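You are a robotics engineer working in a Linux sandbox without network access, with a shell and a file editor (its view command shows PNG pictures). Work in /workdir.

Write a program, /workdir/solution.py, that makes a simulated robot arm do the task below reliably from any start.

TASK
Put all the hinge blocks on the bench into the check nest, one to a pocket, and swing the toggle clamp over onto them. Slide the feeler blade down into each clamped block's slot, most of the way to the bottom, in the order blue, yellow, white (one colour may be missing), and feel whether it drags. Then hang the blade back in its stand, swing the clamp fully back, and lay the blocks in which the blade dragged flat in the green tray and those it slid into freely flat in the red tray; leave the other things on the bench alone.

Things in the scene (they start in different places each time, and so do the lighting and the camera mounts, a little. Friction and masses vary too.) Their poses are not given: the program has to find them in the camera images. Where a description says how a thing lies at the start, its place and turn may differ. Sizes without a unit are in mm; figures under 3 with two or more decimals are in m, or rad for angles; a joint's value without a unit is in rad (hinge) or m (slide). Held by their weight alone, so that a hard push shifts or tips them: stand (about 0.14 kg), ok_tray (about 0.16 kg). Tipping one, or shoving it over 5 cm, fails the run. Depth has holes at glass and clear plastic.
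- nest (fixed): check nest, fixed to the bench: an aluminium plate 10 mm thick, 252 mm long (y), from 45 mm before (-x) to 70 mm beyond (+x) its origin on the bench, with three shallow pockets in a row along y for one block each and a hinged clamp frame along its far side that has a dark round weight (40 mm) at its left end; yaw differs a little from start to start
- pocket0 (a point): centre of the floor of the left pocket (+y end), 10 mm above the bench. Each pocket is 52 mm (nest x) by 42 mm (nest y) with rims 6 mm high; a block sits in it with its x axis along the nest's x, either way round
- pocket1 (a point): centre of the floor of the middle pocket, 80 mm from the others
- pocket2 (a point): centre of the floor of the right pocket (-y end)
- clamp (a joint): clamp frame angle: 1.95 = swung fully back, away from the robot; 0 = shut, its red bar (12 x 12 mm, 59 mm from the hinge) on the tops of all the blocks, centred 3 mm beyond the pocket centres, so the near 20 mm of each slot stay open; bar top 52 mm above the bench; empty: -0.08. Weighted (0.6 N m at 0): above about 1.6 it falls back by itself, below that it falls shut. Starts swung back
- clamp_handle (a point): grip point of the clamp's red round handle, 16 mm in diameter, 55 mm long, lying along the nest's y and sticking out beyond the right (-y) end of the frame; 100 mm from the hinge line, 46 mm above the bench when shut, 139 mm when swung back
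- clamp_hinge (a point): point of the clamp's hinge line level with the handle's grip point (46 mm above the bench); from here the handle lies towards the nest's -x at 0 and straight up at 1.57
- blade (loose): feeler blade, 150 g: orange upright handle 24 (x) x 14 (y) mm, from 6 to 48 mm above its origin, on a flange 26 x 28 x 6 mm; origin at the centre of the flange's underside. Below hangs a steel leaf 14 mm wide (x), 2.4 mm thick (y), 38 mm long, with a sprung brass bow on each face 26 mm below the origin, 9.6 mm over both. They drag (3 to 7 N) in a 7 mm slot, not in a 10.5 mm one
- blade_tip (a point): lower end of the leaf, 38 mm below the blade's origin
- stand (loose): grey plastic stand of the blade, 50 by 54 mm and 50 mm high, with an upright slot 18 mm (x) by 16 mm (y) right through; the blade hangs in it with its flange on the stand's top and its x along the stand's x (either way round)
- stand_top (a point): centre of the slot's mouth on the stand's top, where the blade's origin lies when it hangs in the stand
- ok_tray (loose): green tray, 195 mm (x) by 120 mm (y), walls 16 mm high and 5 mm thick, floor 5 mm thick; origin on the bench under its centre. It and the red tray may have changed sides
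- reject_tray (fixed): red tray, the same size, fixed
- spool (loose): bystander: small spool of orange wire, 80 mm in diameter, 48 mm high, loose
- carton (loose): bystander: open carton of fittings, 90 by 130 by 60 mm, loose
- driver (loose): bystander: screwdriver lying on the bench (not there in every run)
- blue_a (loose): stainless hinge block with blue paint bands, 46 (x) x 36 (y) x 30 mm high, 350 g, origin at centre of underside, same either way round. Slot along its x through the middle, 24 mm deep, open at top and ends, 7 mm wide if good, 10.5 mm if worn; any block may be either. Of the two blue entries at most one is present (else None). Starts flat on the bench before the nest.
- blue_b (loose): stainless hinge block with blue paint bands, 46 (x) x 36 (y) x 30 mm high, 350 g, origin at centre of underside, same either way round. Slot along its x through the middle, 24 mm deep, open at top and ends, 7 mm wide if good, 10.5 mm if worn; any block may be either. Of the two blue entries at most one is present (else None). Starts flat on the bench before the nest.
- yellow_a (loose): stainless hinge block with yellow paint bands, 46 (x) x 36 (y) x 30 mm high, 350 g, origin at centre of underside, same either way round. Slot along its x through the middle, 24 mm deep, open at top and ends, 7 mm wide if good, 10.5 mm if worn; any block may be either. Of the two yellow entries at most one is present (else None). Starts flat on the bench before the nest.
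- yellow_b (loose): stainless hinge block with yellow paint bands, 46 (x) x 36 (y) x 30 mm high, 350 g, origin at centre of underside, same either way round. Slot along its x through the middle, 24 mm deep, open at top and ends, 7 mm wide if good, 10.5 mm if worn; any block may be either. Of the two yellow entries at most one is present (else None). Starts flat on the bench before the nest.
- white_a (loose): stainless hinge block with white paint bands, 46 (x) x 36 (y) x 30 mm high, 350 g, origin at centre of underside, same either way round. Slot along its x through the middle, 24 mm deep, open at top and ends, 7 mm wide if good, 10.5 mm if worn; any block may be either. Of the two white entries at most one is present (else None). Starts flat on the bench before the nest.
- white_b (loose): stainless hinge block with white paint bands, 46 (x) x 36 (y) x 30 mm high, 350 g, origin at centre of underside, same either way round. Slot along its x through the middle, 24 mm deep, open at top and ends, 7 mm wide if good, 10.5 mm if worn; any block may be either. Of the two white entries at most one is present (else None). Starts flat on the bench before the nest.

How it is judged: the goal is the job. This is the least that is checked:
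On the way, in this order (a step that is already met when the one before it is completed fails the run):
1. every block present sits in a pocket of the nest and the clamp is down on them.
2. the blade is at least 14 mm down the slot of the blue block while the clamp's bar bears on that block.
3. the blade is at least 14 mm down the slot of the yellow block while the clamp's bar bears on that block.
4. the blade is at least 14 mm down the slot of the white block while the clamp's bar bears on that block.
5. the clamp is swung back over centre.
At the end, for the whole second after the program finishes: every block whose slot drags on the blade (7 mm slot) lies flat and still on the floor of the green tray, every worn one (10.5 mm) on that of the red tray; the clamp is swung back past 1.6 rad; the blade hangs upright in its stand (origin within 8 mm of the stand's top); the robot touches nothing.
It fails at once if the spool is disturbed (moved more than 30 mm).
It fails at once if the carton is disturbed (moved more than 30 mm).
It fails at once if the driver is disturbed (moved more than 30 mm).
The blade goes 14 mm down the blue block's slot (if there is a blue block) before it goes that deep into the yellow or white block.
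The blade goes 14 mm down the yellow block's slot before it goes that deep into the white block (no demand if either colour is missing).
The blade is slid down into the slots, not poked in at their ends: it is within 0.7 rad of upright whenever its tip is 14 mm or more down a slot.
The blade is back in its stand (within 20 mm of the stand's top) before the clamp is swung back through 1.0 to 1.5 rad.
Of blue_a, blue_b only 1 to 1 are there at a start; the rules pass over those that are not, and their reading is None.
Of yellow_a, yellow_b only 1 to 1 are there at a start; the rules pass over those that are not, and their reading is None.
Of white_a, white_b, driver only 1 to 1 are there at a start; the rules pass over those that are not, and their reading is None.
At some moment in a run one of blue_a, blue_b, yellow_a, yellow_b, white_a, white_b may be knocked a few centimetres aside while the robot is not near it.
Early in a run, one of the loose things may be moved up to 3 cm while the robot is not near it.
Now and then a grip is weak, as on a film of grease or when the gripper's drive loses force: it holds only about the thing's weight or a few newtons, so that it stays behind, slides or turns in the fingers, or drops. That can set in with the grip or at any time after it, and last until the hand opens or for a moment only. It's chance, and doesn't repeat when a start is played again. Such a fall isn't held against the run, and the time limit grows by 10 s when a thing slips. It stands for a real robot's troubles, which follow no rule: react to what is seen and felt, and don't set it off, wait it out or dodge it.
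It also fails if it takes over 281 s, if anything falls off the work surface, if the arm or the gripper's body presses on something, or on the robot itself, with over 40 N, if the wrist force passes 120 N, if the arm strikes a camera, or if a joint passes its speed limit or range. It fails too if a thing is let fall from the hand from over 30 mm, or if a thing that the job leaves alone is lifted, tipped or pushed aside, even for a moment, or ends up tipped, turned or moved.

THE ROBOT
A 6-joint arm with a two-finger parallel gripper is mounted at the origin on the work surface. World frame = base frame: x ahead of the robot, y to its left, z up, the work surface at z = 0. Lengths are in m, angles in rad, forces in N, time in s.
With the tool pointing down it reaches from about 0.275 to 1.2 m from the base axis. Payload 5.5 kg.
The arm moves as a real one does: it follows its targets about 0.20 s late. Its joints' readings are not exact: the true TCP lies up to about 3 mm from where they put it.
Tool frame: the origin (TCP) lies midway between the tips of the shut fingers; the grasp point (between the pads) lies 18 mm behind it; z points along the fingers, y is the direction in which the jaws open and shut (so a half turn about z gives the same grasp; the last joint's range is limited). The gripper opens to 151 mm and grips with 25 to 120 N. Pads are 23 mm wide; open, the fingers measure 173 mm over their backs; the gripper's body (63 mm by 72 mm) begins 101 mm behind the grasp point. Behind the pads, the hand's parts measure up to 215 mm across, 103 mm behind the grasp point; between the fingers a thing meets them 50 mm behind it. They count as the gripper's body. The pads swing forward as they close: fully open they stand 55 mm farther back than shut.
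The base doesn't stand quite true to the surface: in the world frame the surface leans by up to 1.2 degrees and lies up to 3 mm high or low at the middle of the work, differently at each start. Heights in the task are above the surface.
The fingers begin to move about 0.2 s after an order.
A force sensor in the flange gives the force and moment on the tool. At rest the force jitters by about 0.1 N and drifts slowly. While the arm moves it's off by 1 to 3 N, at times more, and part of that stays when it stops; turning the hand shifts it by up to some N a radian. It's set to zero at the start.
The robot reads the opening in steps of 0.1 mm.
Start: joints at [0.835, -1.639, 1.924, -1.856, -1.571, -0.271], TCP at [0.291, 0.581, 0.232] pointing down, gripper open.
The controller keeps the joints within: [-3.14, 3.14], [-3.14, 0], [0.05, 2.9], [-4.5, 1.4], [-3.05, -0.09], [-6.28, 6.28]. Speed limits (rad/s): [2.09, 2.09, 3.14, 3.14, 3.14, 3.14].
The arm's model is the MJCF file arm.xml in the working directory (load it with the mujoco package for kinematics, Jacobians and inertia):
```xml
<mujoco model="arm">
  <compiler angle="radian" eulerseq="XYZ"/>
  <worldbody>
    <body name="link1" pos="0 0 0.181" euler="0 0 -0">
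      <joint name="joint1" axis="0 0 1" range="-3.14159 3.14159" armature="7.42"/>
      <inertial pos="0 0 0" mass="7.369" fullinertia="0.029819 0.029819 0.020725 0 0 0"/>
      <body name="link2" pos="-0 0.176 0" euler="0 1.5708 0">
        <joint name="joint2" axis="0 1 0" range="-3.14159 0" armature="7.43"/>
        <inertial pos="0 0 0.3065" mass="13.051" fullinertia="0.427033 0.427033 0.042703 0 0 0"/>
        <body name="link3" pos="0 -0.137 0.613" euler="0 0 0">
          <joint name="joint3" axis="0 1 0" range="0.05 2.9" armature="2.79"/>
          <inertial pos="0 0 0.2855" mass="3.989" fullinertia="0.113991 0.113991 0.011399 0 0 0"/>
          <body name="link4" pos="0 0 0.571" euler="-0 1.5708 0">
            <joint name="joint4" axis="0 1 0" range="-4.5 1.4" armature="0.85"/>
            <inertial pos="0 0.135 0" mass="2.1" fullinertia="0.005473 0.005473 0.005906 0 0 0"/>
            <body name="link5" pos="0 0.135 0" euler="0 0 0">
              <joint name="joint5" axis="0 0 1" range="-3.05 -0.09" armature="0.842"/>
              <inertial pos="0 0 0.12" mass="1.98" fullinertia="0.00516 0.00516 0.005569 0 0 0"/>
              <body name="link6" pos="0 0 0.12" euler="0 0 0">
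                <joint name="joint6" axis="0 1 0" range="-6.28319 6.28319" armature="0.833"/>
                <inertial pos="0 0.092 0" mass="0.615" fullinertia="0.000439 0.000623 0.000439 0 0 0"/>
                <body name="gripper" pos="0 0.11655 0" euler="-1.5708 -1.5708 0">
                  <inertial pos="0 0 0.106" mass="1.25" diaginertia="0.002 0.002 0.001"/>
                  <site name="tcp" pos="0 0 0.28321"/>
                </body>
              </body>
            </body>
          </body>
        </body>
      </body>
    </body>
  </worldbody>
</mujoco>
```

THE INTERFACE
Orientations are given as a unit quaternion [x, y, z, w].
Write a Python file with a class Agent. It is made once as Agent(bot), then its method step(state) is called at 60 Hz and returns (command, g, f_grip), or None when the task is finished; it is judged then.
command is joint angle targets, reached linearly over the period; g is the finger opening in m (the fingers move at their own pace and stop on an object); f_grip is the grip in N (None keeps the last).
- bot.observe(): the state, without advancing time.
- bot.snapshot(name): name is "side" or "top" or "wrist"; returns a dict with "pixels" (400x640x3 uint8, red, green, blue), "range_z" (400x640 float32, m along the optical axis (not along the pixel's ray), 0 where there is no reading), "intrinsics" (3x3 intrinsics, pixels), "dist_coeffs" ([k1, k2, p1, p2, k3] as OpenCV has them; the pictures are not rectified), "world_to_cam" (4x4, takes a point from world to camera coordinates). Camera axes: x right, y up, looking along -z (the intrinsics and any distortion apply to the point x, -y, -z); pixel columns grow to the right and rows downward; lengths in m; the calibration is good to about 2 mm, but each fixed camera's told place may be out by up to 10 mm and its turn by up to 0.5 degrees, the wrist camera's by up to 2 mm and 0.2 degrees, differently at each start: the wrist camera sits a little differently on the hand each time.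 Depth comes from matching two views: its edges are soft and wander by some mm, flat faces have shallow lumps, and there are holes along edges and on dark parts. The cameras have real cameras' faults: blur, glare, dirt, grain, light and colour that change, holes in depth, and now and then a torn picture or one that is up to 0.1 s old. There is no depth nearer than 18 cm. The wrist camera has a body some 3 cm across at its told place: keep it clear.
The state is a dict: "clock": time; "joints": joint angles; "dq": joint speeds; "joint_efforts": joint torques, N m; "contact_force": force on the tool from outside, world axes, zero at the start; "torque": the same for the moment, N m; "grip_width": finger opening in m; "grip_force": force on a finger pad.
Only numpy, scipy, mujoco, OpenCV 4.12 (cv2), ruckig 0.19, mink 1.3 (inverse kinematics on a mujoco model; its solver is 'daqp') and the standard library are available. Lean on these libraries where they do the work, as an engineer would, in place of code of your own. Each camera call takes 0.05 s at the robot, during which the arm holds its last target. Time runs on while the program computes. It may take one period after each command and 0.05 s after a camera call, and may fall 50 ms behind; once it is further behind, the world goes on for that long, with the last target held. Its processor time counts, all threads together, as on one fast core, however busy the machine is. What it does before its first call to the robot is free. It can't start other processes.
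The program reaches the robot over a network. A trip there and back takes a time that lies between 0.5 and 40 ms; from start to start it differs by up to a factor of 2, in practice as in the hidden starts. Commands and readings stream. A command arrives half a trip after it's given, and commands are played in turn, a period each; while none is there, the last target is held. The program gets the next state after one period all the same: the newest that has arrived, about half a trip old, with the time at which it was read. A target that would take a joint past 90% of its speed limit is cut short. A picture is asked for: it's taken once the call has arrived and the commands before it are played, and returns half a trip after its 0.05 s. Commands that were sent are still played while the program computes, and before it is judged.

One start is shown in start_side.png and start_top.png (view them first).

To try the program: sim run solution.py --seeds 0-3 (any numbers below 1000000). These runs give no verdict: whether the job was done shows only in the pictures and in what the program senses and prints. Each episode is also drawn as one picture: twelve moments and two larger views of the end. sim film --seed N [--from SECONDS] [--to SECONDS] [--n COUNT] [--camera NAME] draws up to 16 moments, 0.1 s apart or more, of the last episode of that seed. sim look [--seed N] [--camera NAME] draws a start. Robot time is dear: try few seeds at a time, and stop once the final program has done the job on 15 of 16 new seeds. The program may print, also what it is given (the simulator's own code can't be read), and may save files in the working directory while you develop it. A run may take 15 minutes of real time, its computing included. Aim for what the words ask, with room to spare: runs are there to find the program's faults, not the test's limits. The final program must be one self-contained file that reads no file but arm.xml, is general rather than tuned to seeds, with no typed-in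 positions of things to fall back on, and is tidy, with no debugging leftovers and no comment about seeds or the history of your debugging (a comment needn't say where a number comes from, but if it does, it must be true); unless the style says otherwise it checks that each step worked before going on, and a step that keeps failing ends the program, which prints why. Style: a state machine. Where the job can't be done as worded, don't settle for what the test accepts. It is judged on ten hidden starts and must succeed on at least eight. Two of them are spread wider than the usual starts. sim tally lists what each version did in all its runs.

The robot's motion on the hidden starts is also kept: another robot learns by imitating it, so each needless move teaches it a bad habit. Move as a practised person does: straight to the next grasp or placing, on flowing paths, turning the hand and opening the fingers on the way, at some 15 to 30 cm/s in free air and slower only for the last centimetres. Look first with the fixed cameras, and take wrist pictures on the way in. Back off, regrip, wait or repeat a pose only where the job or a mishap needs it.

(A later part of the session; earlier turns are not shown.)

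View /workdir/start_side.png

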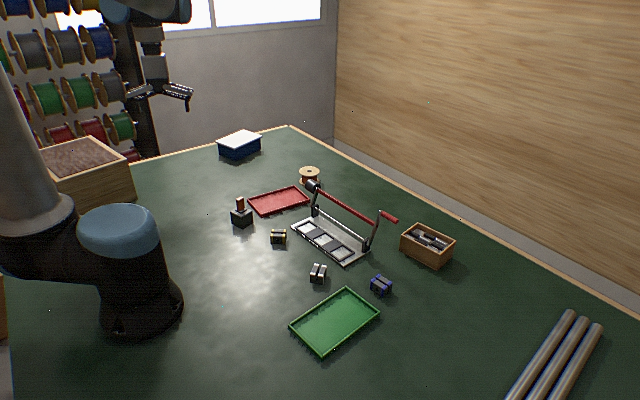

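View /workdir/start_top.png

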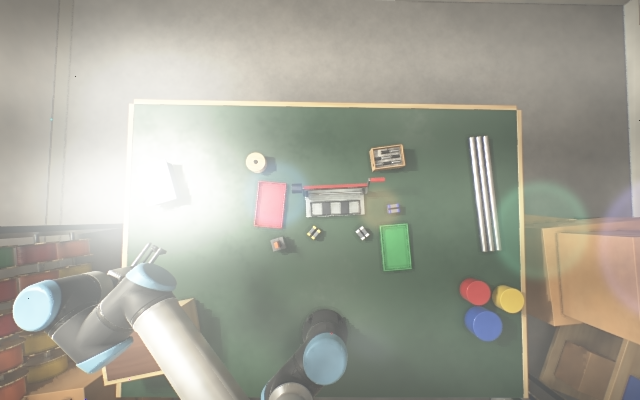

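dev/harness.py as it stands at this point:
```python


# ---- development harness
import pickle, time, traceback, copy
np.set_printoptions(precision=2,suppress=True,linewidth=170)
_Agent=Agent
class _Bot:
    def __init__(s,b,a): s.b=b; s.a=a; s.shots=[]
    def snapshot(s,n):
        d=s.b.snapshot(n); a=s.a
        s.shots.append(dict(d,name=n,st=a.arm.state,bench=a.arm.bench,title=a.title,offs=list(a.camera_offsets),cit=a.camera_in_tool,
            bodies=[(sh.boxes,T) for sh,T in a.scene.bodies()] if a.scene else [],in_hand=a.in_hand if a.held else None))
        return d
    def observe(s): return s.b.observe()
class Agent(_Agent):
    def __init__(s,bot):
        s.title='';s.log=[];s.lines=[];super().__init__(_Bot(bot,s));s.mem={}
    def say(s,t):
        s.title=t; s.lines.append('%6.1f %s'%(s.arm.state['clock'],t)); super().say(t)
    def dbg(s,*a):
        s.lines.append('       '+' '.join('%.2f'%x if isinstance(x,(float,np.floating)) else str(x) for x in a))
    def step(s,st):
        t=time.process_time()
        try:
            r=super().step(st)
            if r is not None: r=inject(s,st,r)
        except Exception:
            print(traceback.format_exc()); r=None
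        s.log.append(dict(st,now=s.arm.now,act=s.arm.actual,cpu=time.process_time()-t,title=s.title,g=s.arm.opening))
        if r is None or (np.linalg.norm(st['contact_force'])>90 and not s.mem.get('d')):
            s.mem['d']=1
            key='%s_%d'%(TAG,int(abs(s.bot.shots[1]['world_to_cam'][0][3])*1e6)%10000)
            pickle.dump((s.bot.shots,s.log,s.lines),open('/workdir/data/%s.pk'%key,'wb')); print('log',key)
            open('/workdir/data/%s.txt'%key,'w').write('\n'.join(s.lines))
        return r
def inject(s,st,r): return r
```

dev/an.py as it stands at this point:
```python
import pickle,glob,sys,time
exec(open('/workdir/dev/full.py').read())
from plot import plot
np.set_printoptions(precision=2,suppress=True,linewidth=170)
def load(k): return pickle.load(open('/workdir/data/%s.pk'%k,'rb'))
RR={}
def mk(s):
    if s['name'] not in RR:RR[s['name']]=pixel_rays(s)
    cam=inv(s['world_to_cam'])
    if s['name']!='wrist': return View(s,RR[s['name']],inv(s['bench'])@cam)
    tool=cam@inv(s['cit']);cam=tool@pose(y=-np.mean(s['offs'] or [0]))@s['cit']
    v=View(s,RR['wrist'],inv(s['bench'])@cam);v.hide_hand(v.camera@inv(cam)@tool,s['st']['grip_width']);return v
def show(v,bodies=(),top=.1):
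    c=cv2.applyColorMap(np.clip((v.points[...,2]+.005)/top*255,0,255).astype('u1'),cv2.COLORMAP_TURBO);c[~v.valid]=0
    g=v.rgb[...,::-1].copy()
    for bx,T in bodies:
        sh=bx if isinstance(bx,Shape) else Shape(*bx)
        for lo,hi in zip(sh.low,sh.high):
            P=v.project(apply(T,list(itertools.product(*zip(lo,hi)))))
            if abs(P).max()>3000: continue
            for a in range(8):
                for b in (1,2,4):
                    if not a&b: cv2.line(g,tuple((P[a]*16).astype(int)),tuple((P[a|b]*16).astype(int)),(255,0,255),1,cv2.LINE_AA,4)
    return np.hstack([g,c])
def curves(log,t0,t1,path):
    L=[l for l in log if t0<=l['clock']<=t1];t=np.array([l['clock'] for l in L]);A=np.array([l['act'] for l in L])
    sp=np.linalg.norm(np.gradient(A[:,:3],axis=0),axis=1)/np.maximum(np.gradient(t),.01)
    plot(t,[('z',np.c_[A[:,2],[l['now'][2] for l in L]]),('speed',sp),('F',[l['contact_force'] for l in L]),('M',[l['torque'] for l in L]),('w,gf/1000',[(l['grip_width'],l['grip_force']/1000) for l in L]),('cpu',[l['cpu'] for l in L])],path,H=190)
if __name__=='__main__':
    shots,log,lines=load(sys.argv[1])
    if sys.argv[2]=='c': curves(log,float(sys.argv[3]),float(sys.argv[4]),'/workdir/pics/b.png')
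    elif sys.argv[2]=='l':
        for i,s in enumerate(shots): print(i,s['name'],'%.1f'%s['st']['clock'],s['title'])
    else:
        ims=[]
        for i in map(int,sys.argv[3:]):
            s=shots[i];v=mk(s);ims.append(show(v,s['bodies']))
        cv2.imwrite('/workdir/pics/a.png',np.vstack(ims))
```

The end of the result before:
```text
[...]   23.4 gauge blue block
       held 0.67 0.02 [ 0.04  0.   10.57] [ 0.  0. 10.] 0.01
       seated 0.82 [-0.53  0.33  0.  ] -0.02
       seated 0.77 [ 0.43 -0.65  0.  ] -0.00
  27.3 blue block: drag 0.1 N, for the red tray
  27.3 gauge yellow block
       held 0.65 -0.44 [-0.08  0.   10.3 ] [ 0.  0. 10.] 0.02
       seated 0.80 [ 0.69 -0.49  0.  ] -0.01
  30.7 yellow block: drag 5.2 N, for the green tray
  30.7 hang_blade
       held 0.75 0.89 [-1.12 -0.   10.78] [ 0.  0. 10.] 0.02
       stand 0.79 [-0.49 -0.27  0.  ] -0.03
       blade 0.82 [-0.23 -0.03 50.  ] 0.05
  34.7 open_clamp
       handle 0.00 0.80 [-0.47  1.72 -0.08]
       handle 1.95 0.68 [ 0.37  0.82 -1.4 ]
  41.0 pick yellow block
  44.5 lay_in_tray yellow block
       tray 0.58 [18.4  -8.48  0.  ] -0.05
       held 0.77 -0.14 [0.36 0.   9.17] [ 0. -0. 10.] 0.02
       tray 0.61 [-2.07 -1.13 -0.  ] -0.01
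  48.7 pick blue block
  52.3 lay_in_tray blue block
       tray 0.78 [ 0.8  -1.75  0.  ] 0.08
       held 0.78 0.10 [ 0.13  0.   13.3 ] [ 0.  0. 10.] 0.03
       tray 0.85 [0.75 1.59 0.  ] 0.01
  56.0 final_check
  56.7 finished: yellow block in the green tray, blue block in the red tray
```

View /workdir/pics/film_17_0.png

```bash
cd /workdir; ls -la data | tail -12; python - <<'E'
s=open('dev/harness.py').read()
s=s.replace("pickle.dump((s.bot.shots,s.log,s.lines),open('/workdir/data/%s.pk'%key,'wb'))","pickle.dump(([dict(d,pixels=cv2.imencode('.jpg',d['pixels'])[1],range_z=cv2.imencode('.png',np.uint16(np.clip(d['range_z'],0,6)*1e4+.5))[1]) for d in s.bot.shots],s.log,s.lines),open('/workdir/data/%s.pk'%key,'wb'))")
open('dev/harness.py','w').write(s)
s=open('dev/an.py').read()
s=s.replace("def load(k): return pickle.load(open('/workdir/data/%s.pk'%k,'rb'))","""def load(k):
    D=pickle.load(open('/workdir/data/%s.pk'%k,'rb'))
    for d in D[0]:
        if d['pixels'].ndim<3: d['pixels']=cv2.imdecode(d['pixels'],1); d['range_z']=np.float32(cv2.imdecode(d['range_z'],-1))/1e4
    return D""")
open('dev/an.py','w').write(s)
E
export OPENBLAS_NUM_THREADS=1;python dev/an.py c_2808 c 0 72; python dev/an.py c_9068 l | tail -12; python dev/an.py c_9068 s 21 22 23 28
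```

View /workdir/pics/b.png

View /workdir/pics/a.png

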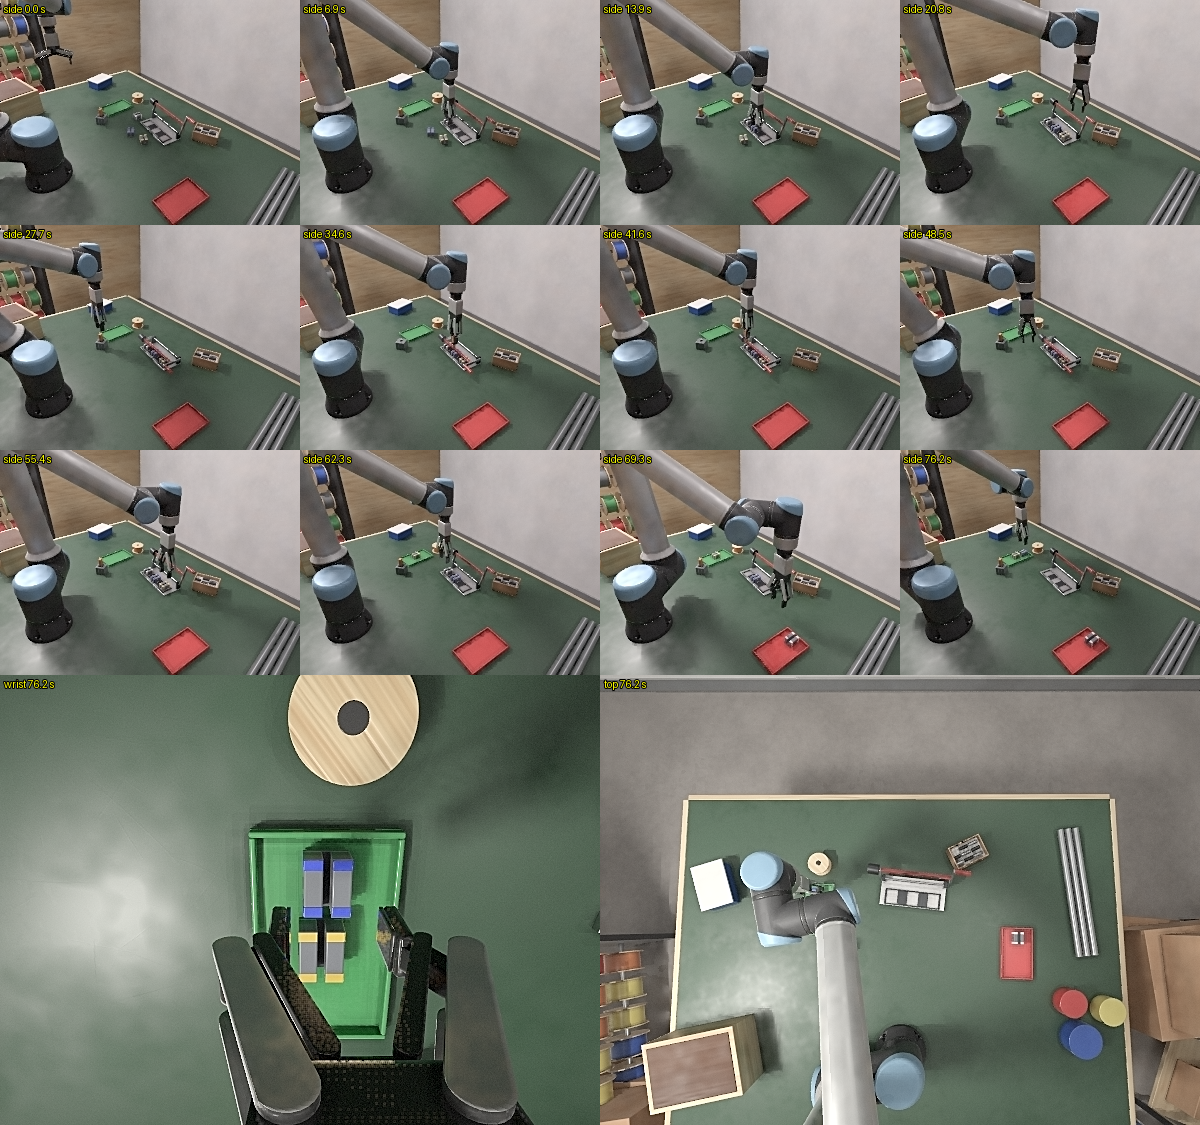

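```text
-rw-r--r-- 1 agent agent 39928872 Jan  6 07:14 c1_1799219683818.pk
-rw-r--r-- 1 agent agent 39928872 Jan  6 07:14 c1_1799219687461.pk
-rw-r--r-- 1 agent agent 39928872 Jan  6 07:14 c1_1799219690505.pk
-rw-r--r-- 1 agent agent 39928872 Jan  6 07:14 c1_1799219691421.pk
-rw-r--r-- 1 agent agent 39928872 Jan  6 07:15 c1_1799219752233.pk
-rw-r--r-- 1 agent agent 65140923 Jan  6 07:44 c_2808.pk
-rw-r--r-- 1 agent agent     4109 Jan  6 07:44 c_2808.txt
-rw-r--r-- 1 agent agent 65149616 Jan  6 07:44 c_2900.pk
-rw-r--r-- 1 agent agent     4120 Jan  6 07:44 c_2900.txt
-rw-r--r-- 1 agent agent 67108864 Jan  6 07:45 c_7780.pk
-rw-r--r-- 1 agent agent 52125174 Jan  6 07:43 c_9068.pk
-rw-r--r-- 1 agent agent     3157 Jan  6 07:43 c_9068.txt
16 wrist 34.7 hang_blade
17 wrist 37.5 open_clamp
18 wrist 41.0 open_clamp
19 wrist 43.4 pick yellow block
20 wrist 46.5 lay_in_tray yellow block
21 wrist 47.4 lay_in_tray yellow block
22 wrist 48.7 lay_in_tray yellow block
23 wrist 51.1 pick blue block
24 wrist 53.8 lay_in_tray blue block
25 wrist 54.8 lay_in_tray blue block
26 wrist 56.0 lay_in_tray blue block
27 top 56.7 final_check
Traceback (most recent call last):
  File "/workdir/dev/an.py", line 41, in <module>
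    s=shots[i];v=mk(s);ims.append(show(v,s['bodies']))
      ~~~~~^^^
IndexError: list index out of range
```

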